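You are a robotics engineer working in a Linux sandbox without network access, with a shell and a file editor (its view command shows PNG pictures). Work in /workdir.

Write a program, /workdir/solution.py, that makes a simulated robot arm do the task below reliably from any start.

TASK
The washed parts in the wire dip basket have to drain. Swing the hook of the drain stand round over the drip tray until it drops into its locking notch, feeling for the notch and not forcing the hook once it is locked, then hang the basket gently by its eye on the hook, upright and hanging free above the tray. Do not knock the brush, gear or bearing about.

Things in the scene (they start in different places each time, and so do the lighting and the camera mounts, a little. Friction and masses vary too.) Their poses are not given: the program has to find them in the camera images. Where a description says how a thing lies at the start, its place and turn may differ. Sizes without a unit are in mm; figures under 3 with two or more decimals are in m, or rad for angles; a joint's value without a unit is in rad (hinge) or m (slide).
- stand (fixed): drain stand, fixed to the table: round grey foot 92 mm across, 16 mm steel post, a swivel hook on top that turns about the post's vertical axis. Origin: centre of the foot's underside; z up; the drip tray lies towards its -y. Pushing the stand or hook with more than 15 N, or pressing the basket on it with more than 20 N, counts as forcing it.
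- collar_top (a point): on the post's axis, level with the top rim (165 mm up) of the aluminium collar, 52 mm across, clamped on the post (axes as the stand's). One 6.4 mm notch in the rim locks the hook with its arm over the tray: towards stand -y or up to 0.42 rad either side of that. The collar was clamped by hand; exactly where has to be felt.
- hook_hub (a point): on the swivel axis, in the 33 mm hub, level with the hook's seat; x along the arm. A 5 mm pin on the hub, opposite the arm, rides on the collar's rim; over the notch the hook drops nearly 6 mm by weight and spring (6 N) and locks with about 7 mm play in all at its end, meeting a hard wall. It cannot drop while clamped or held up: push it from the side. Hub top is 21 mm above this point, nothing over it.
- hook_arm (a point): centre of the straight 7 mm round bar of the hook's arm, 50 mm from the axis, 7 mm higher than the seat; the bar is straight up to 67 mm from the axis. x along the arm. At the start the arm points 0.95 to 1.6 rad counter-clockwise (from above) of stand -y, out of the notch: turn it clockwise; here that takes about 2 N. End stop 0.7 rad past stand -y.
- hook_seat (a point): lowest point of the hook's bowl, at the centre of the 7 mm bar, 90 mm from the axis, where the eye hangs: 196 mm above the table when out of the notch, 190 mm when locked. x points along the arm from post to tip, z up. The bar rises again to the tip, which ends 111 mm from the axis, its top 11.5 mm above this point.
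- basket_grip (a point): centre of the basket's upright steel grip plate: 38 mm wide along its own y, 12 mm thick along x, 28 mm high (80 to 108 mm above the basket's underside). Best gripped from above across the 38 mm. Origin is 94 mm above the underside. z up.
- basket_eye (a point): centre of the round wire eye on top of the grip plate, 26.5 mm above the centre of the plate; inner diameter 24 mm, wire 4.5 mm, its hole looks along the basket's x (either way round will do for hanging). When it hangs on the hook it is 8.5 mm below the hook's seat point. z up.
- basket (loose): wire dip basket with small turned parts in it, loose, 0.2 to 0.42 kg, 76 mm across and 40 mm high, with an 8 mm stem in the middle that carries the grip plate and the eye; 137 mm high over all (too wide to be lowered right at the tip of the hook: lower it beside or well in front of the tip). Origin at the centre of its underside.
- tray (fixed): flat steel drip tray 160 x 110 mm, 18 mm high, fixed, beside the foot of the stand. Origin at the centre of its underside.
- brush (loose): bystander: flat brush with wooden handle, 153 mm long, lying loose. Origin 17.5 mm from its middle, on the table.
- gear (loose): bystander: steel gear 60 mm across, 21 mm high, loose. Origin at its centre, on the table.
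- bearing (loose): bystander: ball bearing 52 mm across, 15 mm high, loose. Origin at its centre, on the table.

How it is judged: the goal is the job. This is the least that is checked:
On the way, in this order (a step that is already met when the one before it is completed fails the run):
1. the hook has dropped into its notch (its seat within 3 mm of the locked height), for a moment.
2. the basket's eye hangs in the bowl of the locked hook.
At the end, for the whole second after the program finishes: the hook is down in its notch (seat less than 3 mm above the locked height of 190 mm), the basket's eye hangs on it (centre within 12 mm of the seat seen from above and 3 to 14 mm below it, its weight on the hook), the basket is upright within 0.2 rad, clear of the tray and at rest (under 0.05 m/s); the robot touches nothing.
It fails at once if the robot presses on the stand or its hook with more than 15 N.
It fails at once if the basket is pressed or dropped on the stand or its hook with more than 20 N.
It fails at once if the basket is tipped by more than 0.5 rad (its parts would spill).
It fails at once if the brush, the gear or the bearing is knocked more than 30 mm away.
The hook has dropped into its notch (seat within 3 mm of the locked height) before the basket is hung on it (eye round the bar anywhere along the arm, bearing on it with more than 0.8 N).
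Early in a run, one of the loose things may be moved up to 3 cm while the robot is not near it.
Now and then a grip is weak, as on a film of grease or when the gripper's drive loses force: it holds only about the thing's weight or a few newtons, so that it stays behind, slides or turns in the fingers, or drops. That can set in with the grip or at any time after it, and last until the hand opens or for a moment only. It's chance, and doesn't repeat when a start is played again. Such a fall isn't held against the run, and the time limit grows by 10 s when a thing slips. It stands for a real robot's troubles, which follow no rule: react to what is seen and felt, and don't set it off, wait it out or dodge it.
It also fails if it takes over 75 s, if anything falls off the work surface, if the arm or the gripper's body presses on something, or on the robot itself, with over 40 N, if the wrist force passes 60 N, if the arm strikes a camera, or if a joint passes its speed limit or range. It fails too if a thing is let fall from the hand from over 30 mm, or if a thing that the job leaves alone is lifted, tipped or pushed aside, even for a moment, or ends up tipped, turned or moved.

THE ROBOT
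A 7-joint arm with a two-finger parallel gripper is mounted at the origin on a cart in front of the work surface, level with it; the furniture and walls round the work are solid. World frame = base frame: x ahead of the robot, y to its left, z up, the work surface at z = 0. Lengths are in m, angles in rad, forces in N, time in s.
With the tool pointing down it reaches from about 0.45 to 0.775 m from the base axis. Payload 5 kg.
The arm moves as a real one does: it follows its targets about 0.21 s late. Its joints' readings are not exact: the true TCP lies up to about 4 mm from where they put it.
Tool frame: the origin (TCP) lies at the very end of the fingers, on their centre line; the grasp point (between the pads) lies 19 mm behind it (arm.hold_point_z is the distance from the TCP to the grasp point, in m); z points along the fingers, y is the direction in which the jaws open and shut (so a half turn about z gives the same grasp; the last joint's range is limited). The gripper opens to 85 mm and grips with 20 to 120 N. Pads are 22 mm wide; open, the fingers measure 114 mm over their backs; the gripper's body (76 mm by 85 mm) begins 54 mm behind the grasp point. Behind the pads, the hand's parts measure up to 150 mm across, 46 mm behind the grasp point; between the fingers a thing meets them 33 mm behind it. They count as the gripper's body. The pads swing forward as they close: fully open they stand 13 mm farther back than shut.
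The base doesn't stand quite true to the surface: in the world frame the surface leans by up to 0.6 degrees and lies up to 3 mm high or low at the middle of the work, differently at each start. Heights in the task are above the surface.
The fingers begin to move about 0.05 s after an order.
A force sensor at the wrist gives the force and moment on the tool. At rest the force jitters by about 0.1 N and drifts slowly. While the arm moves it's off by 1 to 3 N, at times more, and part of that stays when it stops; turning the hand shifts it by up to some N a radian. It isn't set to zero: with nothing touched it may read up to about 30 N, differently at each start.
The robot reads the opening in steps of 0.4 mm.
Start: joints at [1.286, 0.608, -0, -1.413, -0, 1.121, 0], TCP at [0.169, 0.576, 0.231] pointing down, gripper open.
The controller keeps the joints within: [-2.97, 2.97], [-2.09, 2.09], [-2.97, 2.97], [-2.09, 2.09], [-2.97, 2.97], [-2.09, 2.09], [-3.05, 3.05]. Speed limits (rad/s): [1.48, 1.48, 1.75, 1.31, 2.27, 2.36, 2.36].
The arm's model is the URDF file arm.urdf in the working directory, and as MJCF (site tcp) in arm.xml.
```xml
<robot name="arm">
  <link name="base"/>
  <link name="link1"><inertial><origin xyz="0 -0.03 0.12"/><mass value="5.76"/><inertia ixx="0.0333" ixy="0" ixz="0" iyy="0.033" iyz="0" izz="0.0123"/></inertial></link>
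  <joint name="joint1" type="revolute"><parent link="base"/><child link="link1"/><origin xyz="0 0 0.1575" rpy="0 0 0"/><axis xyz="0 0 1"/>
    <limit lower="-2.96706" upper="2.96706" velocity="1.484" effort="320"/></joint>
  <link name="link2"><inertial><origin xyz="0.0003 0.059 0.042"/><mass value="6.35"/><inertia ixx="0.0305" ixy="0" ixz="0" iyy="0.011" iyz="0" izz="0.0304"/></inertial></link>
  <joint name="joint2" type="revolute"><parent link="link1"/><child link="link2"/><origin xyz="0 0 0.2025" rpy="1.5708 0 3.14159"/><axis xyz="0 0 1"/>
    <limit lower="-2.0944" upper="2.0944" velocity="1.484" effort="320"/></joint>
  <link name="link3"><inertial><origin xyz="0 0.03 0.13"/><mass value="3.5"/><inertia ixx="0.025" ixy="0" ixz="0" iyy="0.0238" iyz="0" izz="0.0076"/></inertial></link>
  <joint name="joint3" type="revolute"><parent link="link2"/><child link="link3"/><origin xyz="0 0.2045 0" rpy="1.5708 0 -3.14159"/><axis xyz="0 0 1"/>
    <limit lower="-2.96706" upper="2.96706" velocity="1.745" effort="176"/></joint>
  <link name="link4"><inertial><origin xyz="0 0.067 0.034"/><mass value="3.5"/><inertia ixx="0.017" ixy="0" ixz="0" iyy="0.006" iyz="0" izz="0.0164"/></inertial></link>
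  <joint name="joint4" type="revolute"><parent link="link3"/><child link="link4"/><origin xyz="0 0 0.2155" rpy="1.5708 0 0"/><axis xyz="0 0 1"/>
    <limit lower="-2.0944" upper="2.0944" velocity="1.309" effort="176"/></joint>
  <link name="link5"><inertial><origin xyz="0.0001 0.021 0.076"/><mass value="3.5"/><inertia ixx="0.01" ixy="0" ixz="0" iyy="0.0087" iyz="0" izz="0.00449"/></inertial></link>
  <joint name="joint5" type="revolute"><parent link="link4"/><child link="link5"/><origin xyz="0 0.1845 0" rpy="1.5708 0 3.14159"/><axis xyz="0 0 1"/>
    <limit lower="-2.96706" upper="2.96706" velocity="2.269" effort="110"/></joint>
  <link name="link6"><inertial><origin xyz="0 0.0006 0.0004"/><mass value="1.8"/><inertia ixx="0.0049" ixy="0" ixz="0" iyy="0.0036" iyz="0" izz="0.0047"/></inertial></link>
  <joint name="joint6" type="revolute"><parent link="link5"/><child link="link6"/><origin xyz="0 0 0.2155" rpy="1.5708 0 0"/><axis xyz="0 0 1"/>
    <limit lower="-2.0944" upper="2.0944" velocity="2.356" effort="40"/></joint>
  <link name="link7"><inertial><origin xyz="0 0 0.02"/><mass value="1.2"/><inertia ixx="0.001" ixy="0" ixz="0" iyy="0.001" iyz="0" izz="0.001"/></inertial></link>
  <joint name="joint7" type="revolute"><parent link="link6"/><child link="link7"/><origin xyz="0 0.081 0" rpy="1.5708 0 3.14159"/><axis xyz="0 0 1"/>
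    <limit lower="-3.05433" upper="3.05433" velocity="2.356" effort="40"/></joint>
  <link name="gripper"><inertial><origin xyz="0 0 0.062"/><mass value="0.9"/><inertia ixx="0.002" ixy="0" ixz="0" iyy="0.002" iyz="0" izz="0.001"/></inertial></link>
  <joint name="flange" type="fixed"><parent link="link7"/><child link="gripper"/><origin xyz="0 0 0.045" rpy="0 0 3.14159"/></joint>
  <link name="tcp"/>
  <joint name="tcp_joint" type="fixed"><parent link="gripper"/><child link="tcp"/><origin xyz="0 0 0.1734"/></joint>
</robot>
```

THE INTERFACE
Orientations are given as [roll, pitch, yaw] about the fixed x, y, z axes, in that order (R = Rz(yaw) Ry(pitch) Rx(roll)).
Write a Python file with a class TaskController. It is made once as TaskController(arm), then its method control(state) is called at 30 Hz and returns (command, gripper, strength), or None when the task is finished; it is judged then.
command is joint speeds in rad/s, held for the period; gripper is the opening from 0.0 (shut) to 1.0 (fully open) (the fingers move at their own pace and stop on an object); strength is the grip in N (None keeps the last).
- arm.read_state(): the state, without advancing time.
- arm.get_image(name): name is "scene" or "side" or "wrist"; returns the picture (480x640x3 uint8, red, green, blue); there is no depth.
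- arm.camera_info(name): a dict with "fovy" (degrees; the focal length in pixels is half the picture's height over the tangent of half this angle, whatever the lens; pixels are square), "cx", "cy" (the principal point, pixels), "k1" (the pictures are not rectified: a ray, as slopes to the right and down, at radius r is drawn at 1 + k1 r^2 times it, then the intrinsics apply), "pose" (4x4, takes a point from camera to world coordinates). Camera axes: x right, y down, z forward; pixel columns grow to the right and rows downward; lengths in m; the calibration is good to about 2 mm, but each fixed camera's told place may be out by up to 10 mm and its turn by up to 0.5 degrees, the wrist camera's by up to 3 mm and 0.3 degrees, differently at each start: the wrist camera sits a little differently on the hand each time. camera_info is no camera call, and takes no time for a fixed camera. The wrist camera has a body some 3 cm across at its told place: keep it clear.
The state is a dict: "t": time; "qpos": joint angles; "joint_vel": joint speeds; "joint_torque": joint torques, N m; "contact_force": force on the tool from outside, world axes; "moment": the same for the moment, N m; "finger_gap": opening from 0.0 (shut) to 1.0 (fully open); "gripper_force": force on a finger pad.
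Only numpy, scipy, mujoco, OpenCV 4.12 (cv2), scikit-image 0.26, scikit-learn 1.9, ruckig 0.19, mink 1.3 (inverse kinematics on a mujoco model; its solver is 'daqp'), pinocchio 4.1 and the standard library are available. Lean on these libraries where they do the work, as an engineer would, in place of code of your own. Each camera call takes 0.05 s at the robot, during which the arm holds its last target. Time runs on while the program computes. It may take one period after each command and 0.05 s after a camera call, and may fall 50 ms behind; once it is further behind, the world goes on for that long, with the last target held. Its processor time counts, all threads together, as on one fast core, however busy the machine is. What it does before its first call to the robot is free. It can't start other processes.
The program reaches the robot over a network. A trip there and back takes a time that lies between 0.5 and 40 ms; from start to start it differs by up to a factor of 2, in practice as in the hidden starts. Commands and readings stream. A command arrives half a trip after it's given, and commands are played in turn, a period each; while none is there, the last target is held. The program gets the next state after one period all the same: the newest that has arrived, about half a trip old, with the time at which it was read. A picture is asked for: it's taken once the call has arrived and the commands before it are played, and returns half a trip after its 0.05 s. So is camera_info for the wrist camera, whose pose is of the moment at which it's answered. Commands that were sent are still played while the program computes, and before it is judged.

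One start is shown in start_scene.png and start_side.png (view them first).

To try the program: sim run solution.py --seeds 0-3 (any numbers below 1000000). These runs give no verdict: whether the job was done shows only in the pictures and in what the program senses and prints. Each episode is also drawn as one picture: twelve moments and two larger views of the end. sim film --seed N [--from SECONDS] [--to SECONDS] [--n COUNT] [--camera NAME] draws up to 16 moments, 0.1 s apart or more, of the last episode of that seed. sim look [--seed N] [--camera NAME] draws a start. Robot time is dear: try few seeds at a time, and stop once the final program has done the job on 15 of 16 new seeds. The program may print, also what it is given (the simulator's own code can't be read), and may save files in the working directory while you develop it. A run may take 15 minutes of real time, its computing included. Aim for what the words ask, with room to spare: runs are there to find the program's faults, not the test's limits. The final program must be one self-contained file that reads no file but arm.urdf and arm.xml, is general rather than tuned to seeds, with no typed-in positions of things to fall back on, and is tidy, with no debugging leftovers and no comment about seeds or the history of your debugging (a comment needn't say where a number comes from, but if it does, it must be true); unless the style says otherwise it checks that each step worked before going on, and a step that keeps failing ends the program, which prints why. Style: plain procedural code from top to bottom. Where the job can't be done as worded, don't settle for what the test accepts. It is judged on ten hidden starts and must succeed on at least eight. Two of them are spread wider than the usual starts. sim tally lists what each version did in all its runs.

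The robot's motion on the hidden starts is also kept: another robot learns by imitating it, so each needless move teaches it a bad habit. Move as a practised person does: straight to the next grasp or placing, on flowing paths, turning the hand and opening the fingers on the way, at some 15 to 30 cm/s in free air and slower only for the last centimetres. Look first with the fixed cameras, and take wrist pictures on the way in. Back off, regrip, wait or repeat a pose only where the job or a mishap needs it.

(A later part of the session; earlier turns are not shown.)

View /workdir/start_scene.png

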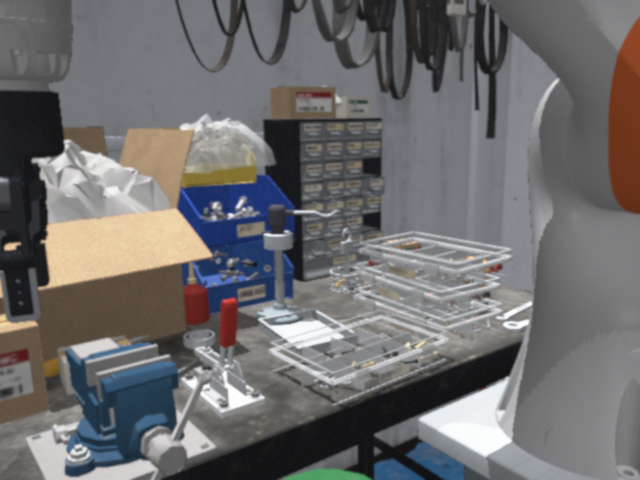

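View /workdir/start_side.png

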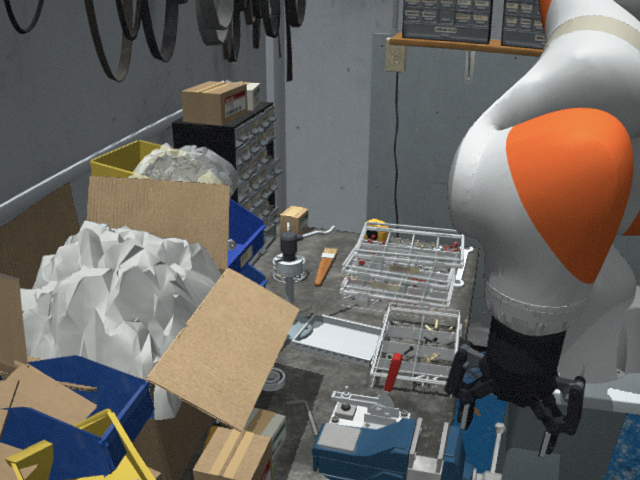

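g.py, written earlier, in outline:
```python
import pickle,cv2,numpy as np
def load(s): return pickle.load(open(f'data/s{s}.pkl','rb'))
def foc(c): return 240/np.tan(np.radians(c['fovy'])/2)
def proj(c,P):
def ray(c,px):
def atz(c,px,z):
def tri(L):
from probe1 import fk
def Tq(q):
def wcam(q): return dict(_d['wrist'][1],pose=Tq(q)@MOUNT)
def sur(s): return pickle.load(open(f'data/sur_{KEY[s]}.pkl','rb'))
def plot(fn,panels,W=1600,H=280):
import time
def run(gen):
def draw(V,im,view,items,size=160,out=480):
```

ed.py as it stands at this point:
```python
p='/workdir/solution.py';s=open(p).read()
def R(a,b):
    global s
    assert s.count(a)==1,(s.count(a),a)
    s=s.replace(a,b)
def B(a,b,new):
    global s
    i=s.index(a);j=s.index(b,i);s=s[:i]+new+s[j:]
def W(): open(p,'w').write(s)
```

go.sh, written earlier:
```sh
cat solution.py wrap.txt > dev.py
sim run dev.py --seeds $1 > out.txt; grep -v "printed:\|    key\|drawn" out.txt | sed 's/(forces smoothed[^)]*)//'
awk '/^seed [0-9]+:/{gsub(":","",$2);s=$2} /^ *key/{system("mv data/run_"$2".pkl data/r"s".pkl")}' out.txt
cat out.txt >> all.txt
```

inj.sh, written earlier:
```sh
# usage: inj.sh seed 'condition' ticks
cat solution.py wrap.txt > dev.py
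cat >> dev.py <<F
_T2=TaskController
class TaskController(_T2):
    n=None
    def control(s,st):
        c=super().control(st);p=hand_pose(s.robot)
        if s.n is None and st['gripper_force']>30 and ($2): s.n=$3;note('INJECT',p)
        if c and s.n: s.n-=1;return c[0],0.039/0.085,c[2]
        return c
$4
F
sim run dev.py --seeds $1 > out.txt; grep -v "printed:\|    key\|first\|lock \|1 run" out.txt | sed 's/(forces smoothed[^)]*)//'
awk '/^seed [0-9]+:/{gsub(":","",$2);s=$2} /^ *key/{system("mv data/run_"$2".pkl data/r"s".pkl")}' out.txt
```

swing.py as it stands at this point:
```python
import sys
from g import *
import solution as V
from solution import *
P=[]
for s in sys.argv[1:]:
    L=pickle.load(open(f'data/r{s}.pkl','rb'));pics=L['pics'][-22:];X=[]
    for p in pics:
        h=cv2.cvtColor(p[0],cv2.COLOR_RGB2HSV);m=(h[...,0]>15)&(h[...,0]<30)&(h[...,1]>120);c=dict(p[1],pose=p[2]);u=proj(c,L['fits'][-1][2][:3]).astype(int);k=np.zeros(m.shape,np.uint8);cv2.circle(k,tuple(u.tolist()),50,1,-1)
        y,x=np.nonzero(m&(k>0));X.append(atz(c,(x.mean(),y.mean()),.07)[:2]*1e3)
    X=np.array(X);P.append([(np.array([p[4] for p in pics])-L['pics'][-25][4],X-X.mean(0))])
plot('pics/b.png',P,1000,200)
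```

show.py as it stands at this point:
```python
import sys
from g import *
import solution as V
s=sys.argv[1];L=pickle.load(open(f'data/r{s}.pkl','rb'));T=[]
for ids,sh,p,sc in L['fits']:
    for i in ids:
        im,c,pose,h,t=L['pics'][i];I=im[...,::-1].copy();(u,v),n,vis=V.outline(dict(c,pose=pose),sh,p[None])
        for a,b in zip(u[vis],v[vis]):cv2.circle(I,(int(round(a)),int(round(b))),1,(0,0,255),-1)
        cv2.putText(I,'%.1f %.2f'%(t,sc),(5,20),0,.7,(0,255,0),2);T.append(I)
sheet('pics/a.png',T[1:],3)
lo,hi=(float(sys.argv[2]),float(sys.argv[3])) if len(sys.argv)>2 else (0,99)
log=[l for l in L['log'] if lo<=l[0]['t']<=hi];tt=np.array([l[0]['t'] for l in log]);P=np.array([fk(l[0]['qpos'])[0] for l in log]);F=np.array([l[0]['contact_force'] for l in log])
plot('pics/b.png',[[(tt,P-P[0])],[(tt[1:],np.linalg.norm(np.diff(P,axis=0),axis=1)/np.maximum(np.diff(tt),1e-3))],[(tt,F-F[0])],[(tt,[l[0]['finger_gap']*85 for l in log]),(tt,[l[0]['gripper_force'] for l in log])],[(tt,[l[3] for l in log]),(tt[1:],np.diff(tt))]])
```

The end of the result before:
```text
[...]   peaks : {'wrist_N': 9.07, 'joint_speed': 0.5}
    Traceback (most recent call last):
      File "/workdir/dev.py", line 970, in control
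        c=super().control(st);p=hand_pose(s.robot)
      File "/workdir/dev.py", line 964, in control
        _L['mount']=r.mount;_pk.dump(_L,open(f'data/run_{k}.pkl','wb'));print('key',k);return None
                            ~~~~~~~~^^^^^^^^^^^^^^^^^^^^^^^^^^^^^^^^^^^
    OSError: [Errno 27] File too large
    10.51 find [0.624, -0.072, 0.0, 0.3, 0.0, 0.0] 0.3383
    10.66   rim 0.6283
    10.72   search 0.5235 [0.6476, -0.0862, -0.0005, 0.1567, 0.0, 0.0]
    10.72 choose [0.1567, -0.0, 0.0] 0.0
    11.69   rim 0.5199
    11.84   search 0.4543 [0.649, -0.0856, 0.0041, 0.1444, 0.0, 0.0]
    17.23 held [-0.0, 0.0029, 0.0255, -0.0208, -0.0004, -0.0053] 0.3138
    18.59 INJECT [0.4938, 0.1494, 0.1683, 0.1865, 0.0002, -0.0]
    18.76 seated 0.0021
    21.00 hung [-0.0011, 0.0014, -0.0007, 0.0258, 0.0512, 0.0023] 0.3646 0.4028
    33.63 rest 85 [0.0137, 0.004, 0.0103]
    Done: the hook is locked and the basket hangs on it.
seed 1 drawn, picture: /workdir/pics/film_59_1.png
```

```bash
cd /workdir; rm -f data/run_*; sed -i "s/_L\['pics'\].append((image,/_L['pics'].append((image if len(_L['pics'])<30 else None,/" wrap.txt; python3 - <<'E'
from g import *
T=[]
for s,I in ((6,(12,15)),(18,(-3,-2))):
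    L=pickle.load(open(f'data/r{s}.pkl','rb'));T+=[L['pics'][i][0][...,::-1] for i in I];pickle.dump(L,open(f'data/drop{s}.pkl','wb'))
sheet('pics/a.png',T,2)
E
```

View /workdir/pics/a.png

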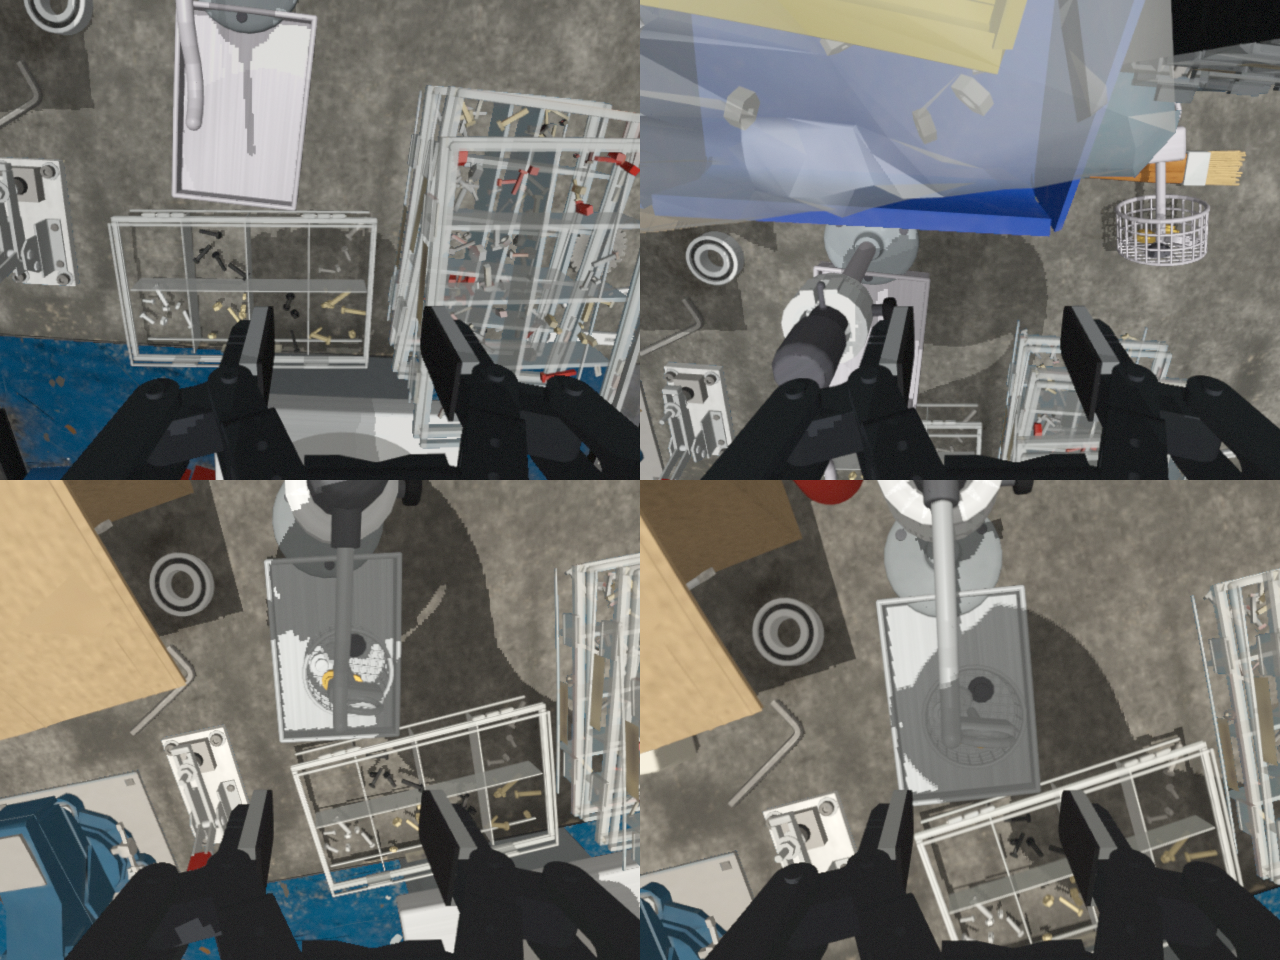

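```bash
cd /workdir; python3 - <<'E'
from ed import *
B("def basket_among","def find_basket",'''def on_tray(places, tray):
    local = turn_of(tray).inv().apply(places[..., :3] - tray[:3])
    return np.all(np.abs(local - (0.1, 0, 0)) < (0.048, 0.024, 0.015), axis=-1)


def basket_among(view, places, tray):
    """The upright basket on the tray or, failing that, at any other of the places, or None."""
    likely = places[on_tray(places, tray) & shows_brass(view, places)]
    basket = yield from search_basket(view, likely, RIM_OVER_TRAY)
    if basket is None:
        basket = yield from search_basket(view, places, RIM)
    return basket


''')
B("    basket = yield from basket_among(wrist_view(robot), around(basket","    grip = grip_on(basket, nearest",'''    seen = yield from basket_among(wrist_view(robot), around(basket, 0.04, 0.002), tray)
    if seen is not None:
        basket = seen
    elif not on_tray(basket, tray):     # there it fades in the hand's shadow, steel on steel
        raise Mishap("the basket is not under the hand")
''')
R('''    places = within_reach(0.0, 0.003)
    rated''','''    places = within_reach(0.0, 0.003)
    places = places[room_to(places[:, :3], KEEP_OUT).min(axis=1) > 0.01]
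    rated''')
R('''    poses = around(pose_of(z=height), 0.78, step)
    return poses[(poses[:, 0] > 0.38) & (apart(poses, pose_of()) < 0.78)]''','''    """Poses all over the part of the bench that the hand can reach."""
    poses = grid(pose_of(z=height), x=np.arange(0.38, 0.78, step), y=steps(0.4, step))
    return poses[apart(poses, pose_of()) < 0.78]''')
R("range(3 * TRIES)","range(2 * TRIES)")
R("    for _ in range(100):\n",'    while robot.states[-1]["t"] < TIME_ALLOWED:\n')
R("TRIES = 4\n","TIME_ALLOWED = 72.0\nTRIES = 4\n")
W()
E
bash inj.sh 18 'p[1]>0.05 and p[2]<.175 and len(s.robot.strokes)==0' 10; bash inj.sh 0 'False' 1 '
_te=thread_eye;_n=[]
def thread_eye(robot,hook):
    if not _n:
        _n.append(1);hook=hook+pose_of(z=-.013)
    yield from _te(robot,hook)'; bash inj.sh 19 'p[2]>.11' 1
```

```text
seed 18: ran (20.28 s)
  peaks : {'wrist_N': 13.94, 'joint_speed': 0.39}
    10.03 find [0.578, -0.079, 0.0, 3.0, 0.0, 0.0] 0.3761
    10.17   rim 0.3462
    10.23   search 0.3082 [0.5752, -0.0404, 0.0081, -0.228, 0.0, 0.0]
    10.23 choose [-0.228, -0.0, 0.0] 0.0
    11.13   rim 0.4473
    11.28   search 0.3824 [0.5761, -0.0432, 0.0074, -0.2175, 0.0, 0.0]
    16.18 INJECT [0.4465, 0.1893, 0.1731, -0.2378, 0.0002, -0.0001]
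    16.63 held [-0.0043, 0.0005, 0.0233, -0.0043, -0.0011, 0.0126] 0.2578
    Mishap: the basket slipped out of the fingers.
    16.83 at [0.4525, 0.1879, 0.1728, -0.2377, -0.0, 0.0]
    18.38 hung [0.003, -0.0033, 0.0063, 0.0781, -0.0685, -0.0495] 0.2785 0.2347
    18.95 rest 4 [0.0086, 0.0, 0.0]
    Done: the hook is locked and the basket hangs on it.
seed 18 drawn, picture: /workdir/pics/film_60_18.png
seed 0: ran (39.39 s)
  peaks : {'wrist_N': 13.7, 'joint_speed': 0.54}
    10.32 find [0.611, -0.109, 0.0, 1.8, 0.0, 0.0] 0.3625
    10.46   rim 0.4611
    10.53   search 0.4007 [0.6138, -0.1188, 0.0049, -0.8343, 0.0, 0.0]
    10.53 choose [-0.8343, -0.0, 0.0] 0.0
    11.62   rim 0.4477
    11.78   search 0.3581 [0.6153, -0.1191, 0.0032, -0.7875, 0.0, 0.0]
    17.28 held [-0.0003, -0.0006, 0.0291, -0.061, -0.0067, 0.0102] 0.2738
    Mishap: the eye caught on the hook.
    25.15 at [0.6153, -0.1191, 0.0956, -0.7875, 0.0, -0.0001]
    26.52   rim 0.4446
    26.59   search 0.3303 [0.6175, -0.1203, 0.0036, -0.8636, 0.0, 0.0]
    26.59 choose [-0.8636, -0.0, 0.0] 0.0
    26.86   rim 0.4355
    27.00   search 0.3216 [0.6178, -0.1209, 0.0061, -0.9211, 0.0, 0.0]
    32.51 held [-0.0008, -0.0003, 0.0266, 0.0421, 0.0024, 0.0136] 0.2716
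    35.21 seated -0.0099
    37.52 hung [0.0003, 0.0009, -0.0021, 0.0701, 0.0017, 0.0269] 0.4095 0.3279
    38.07 rest 4 [0.004, 0.0, 0.0]
    Done: the hook is locked and the basket hangs on it.
seed 0 drawn, picture: /workdir/pics/film_61_0.png
seed 19: ran (28.38 s)
  peaks : {'wrist_N': 16.39, 'joint_speed': 0.54}
    10.94 find [0.398, 0.359, 0.0, 1.2, 0.0, 0.0] 0.1559
    11.06   rim 0.1278
    14.29 find [0.509, -0.241, 0.0, 2.7, 0.0, 0.0] 0.1465
    14.41   rim 0.4783
    14.47   search 0.4084 [0.5166, -0.2361, -0.0009, -0.9258, 0.0, 0.0]
    14.47 choose [-0.9258, -0.0, 0.0] 0.0
    15.47   rim 0.4547
    15.62   search 0.3622 [0.5195, -0.2339, 0.0001, -0.9171, 0.0, 0.0]
    17.78 INJECT [0.5193, -0.2338, 0.1132, -0.9171, 0.0009, -0.0004]
    21.66 held [0.0025, 0.0023, 0.0311, -0.091, -0.0038, 0.0042] 0.321
    24.16 seated -0.0075
    26.51 hung [-0.0002, -0.0012, 0.0021, -0.0444, -0.012, 0.0168] 0.327 0.3361
    27.06 rest 4 [0.0068, 0.0054, 0.0076]
    Done: the hook is locked and the basket hangs on it.
seed 19 drawn, picture: /workdir/pics/film_62_19.png
```

```bash
cd /workdir; python3 - <<'E'
from ed import *
R("# the bench's built-in drawer cabinet, bins and stack of wire racks.","# the bench's fixed drawer cabinet, bins, stack of wire racks, and its end with the vice.")
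R("(0.485, -0.01, 0.143)]])","(0.485, -0.01, 0.143)],\n                     [(0.2, 0.29, 0.0), (1.0, 0.7, 0.14)]])")
R("def hanging_eye(view, hook):","def hanging_eye(view, hook, least_score):")
R("min(score, rim_score) > BASKET_SCORE and","min(score, rim_score) > least_score and")
B("    under_seat = facing_post","        if eye is not None",'''    for _ in range(TRIES):
        least_score = BASKET_SCORE
        try:
            grip = yield from grip_basket(robot, basket, hook, tray)
            yield from holding(robot, hang_basket(robot, grip, hook, tray))
            yield from ease_open(robot)
        except Mishap as mishap:
            print(f"Mishap: {mishap}.")
            note("at", hand_pose(robot))
            least_score *= 1.5      # the hook was not felt to take it, so the picture must be clear
        hand = hand_pose(robot)
        past_tip = apart(hand, hook) < TIP_RADIUS and hand[2] < hook[2]
        yield from let_go(robot, hook)
        view = wrist_view(robot)
        eye = (yield from hanging_eye(view, hook, least_score)) if past_tip else None
''')
W()
E
bash inj.sh 18 'p[1]>0.05 and p[2]<.175 and len(s.robot.strokes)==0' 10; bash go.sh 19-26 | grep -v "  rim"
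```

```text
seed 18: ran (19.62 s)
  peaks : {'wrist_N': 13.94, 'joint_speed': 0.39}
    10.03 find [0.578, -0.079, 0.0, 3.0, 0.0, 0.0] 0.3761
    10.17   rim 0.3462
    10.23   search 0.3082 [0.5752, -0.0404, 0.0081, -0.228, 0.0, 0.0]
    10.23 choose [-0.228, -0.0, 0.0] 0.0
    11.13   rim 0.4473
    11.28   search 0.3824 [0.5761, -0.0432, 0.0074, -0.2175, 0.0, 0.0]
    16.18 INJECT [0.4465, 0.1893, 0.1731, -0.2378, 0.0002, -0.0001]
    16.63 held [-0.0043, 0.0005, 0.0233, -0.0043, -0.0011, 0.0126] 0.2578
    Mishap: the basket slipped out of the fingers.
    16.83 at [0.4525, 0.1879, 0.1728, -0.2377, -0.0, 0.0]
    18.13   rim 0.3892
    18.28   search 0.3654 [0.4745, 0.1699, 0.0037, -0.1694, 0.0, 0.0]
    18.28 choose [-0.1694, -0.06, 0.28] 0.0116
    Stopped: there is no room for the hand where the basket stands.
seed 18 drawn, picture: /workdir/pics/film_63_18.png
seed 19: ran (27.0 s)
  peaks : {'wrist_N': 14.6, 'joint_speed': 0.54}
    3.36 first [0.5832, 0.1739, 0.196, 4.511, 0.0, 0.0] 0.4457
    9.81 lock [0.5843, 0.1776, 0.1923, 2.724, 0.0, 0.0] drop 0.0046 felt -0.0183 rel -0.2369
    12.28 find [0.509, -0.241, 0.0, 2.7, 0.0, 0.0] 0.1465
    12.49   search 0.4346 [0.516, -0.2352, 0.0006, -0.9712, 0.0, 0.0]
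    12.49 choose [-0.9712, -0.0, 0.0] 0.0
    13.68   search 0.3436 [0.5201, -0.2337, -0.0001, -0.9919, 0.0, 0.0]
    19.72 held [0.0, 0.0022, 0.0279, -0.0223, -0.0062, 0.0136] 0.3262
    22.48 seated -0.0107
    24.82 hung [0.0007, -0.0013, -0.0009, -0.0128, 0.0203, 0.033] 0.3167 0.2696
    25.68 rest 6 [0.0, 0.0086, 0.008]
    Done: the hook is locked and the basket hangs on it.
seed 20: ran (23.45 s)
  peaks : {'wrist_N': 12.7, 'joint_speed': 0.61}
    3.46 first [0.5773, 0.1353, 0.196, 4.5067, 0.0, 0.0] 0.697
    8.37 lock [0.5797, 0.1343, 0.1914, 3.2421, 0.0, 0.0] drop 0.007 felt 0.0265 rel 0.0954
    9.97 find [0.623, -0.157, 0.0, 0.9, 0.0, 0.0] 0.2992
    10.17   search 0.4389 [0.6041, -0.1578, 0.0033, 0.7387, 0.0, 0.0]
    10.17 choose [0.7387, -0.0, 0.0] 0.0
    11.18   search 0.4235 [0.6055, -0.1586, 0.0064, 0.7485, 0.0, 0.0]
    16.61 held [0.0001, 0.0008, 0.0268, 0.0008, 0.0019, -0.0036] 0.3139
    19.27 seated -0.0096
    21.62 hung [0.0006, 0.0007, 0.0016, -0.0394, -0.002, -0.0106] 0.4028 0.4277
    22.13 rest 4 [0.0085, 0.0058, 0.0132]
    Done: the hook is locked and the basket hangs on it.
seed 21: ran (43.88 s)
  peaks : {'wrist_N': 40.24, 'joint_speed': 0.68}
    3.29 first [0.5984, 0.1494, 0.196, 4.0624, 0.0, 0.0] 0.5462
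    6.89 lock [0.6008, 0.1481, 0.1917, 3.2863, 0.0, 0.0] drop 0.0062 felt 0.0373 rel 0.3239
    8.26 find [0.662, -0.088, 0.0, 0.9, 0.0, 0.0] 0.3162
    8.47   search 0.5084 [0.6807, -0.1178, 0.002, 0.7975, 0.0, 0.0]
    8.47 choose [0.7975, -0.0, -0.04] 0.0006
    9.55   search 0.4231 [0.6799, -0.1172, 0.0044, 0.8069, 0.0, 0.0]
    15.20 held [-0.0054, -0.0014, 0.0136, 0.0293, 0.0051, -0.0113] 0.2827
    Mishap: the eye caught on the hook.
    22.93 at [0.68, -0.1173, 0.1026, 0.8068, 0.0001, -0.0401]
    24.31   search 0.4726 [0.6792, -0.123, 0.0024, 0.9212, 0.0, 0.0]
    24.31 choose [0.9212, -0.0, -0.08] 0.0005
    24.79   search 0.4555 [0.6795, -0.1225, 0.0046, 0.9434, 0.0, 0.0]
    30.43 held [-0.0058, -0.0009, 0.0193, 0.0553, 0.0021, -0.0097] 0.3279
    33.73 seated -0.0134
    36.05 hung [0.0031, 0.0007, -0.0005, 0.0223, 0.0472, -0.0513] 0.4235 0.4746
    42.54 rest 44 [0.0092, 0.0152, 0.0154]
    Done: the hook is locked and the basket hangs on it.
seed 22: ran (26.87 s)
  peaks : {'wrist_N': 11.14, 'joint_speed': 0.72}
    3.43 first [0.5938, 0.1476, 0.196, 4.5539, 0.0, 0.0] 0.6807
    10.26 lock [0.5952, 0.1473, 0.187, 2.7521, 0.0, 0.0] drop 0.0073 felt 0.0012 rel -0.4618
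    12.66 find [0.542, -0.259, 0.0, 0.0, 0.0, 0.0] 0.2144
    12.87   search 0.4325 [0.559, -0.2629, -0.0035, 0.7002, 0.0, 0.0]
    12.87 choose [0.7002, -0.0, 0.0] 0.0
    13.98   search 0.4951 [0.5595, -0.2633, 0.0004, 0.7169, 0.0, 0.0]
    20.13 held [0.0004, 0.0005, 0.0288, -0.0175, -0.0071, -0.0022] 0.3195
    22.63 seated -0.0075
    25.01 hung [-0.002, -0.0004, -0.0028, 0.0249, 0.0015, 0.0122] 0.451 0.4414
    25.55 rest 4 [0.0, 0.0, 0.0173]
    Done: the hook is locked and the basket hangs on it.
seed 23: ran (11.67 s)
  peaks : {'wrist_N': 5.76, 'joint_speed': 0.36}
    3.39 first [0.5932, 0.1511, 0.196, 4.1982, 0.0, 0.0] 0.6538
    7.92 lock [0.594, 0.1508, 0.1952, 3.0954, 0.0, 0.0] drop 0.0057 felt 0.0094 rel 0.1372
    10.12 find [0.71, -0.199, 0.0, 2.1, 0.0, 0.0] 0.2477
    10.34   search 0.4815 [0.7005, -0.2024, 0.0054, -1.0729, 0.0, 0.0]
    10.34 choose [2.0687, -0.0, -0.04] 0.02
    Stopped: there is no room for the hand where the basket stands.
seed 24: ran (23.17 s)
  peaks : {'wrist_N': 9.49, 'joint_speed': 0.48}
    3.42 first [0.5758, 0.1288, 0.196, 4.5591, 0.0, 0.0] 0.6024
    7.98 lock [0.5822, 0.1292, 0.1913, 3.2717, 0.0, 0.0] drop 0.0064 felt 0.0519 rel 0.1625
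    9.42 find [0.617, -0.136, 0.0, 0.0, 0.0, 0.0] 0.3837
    9.63   search 0.5492 [0.603, -0.1693, -0.002, -0.3053, 0.0, 0.0]
    9.63 choose [-0.3053, -0.0, 0.0] 0.0
    10.75   search 0.4794 [0.6068, -0.1696, 0.0025, -0.399, 0.0, 0.0]
    16.27 held [0.0006, 0.0034, 0.0268, -0.012, -0.0027, 0.009] 0.385
    18.93 seated -0.0094
    21.27 hung [0.0013, -0.0008, -0.0003, 0.0642, -0.0111, 0.0232] 0.397 0.4624
    21.84 rest 4 [0.0076, 0.0076, 0.0]
    Done: the hook is locked and the basket hangs on it.
seed 25: ran (13.96 s)
  peaks : {'wrist_N': 4.99, 'joint_speed': 0.38}
    3.59 first [0.5743, 0.0885, 0.196, 4.5399, 0.0, 0.0] 0.682
    10.48 lock [0.5773, 0.0918, 0.1902, 2.6963, 0.0, 0.0] drop 0.0064 felt -0.0238 rel -0.3836
    12.38 find [0.683, -0.151, 0.0, 1.2, 0.0, 0.0] 0.2225
    12.63   search 0.4488 [0.6978, -0.143, 0.0032, 1.2439, 0.0, 0.0]
    12.63 choose [1.2439, -0.0, 0.0] 0.0208
    Stopped: there is no room for the hand where the basket stands.
seed 26: ran (23.9 s)
  peaks : {'wrist_N': 13.98, 'joint_speed': 0.73}
    3.46 first [0.5859, 0.11, 0.196, 4.4995, 0.0, 0.0] 0.485
    8.76 lock [0.586, 0.1118, 0.188, 3.1927, 0.0, 0.0] drop 0.0056 felt -0.0135 rel -0.0268
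    10.29 find [0.656, -0.13, 0.0, 1.5, 0.0, 0.0] 0.2486
    10.51   search 0.3352 [0.6715, -0.1325, -0.0006, 1.2181, 0.0, 0.0]
    10.51 choose [1.2181, -0.0, -0.08] 0.0
    11.59   search 0.4504 [0.6726, -0.1318, 0.0026, 1.3073, 0.0, 0.0]
    17.07 held [-0.0019, 0.0021, 0.0262, -0.0568, 0.0037, 0.0031] 0.3592
    19.68 seated -0.0086
    22.02 hung [0.0018, 0.0006, 0.0028, -0.038, 0.0161, 0.0064] 0.4181 0.393
    22.57 rest 4 [0.0043, 0.0032, 0.0]
    Done: the hook is locked and the basket hangs on it.
8 run
```

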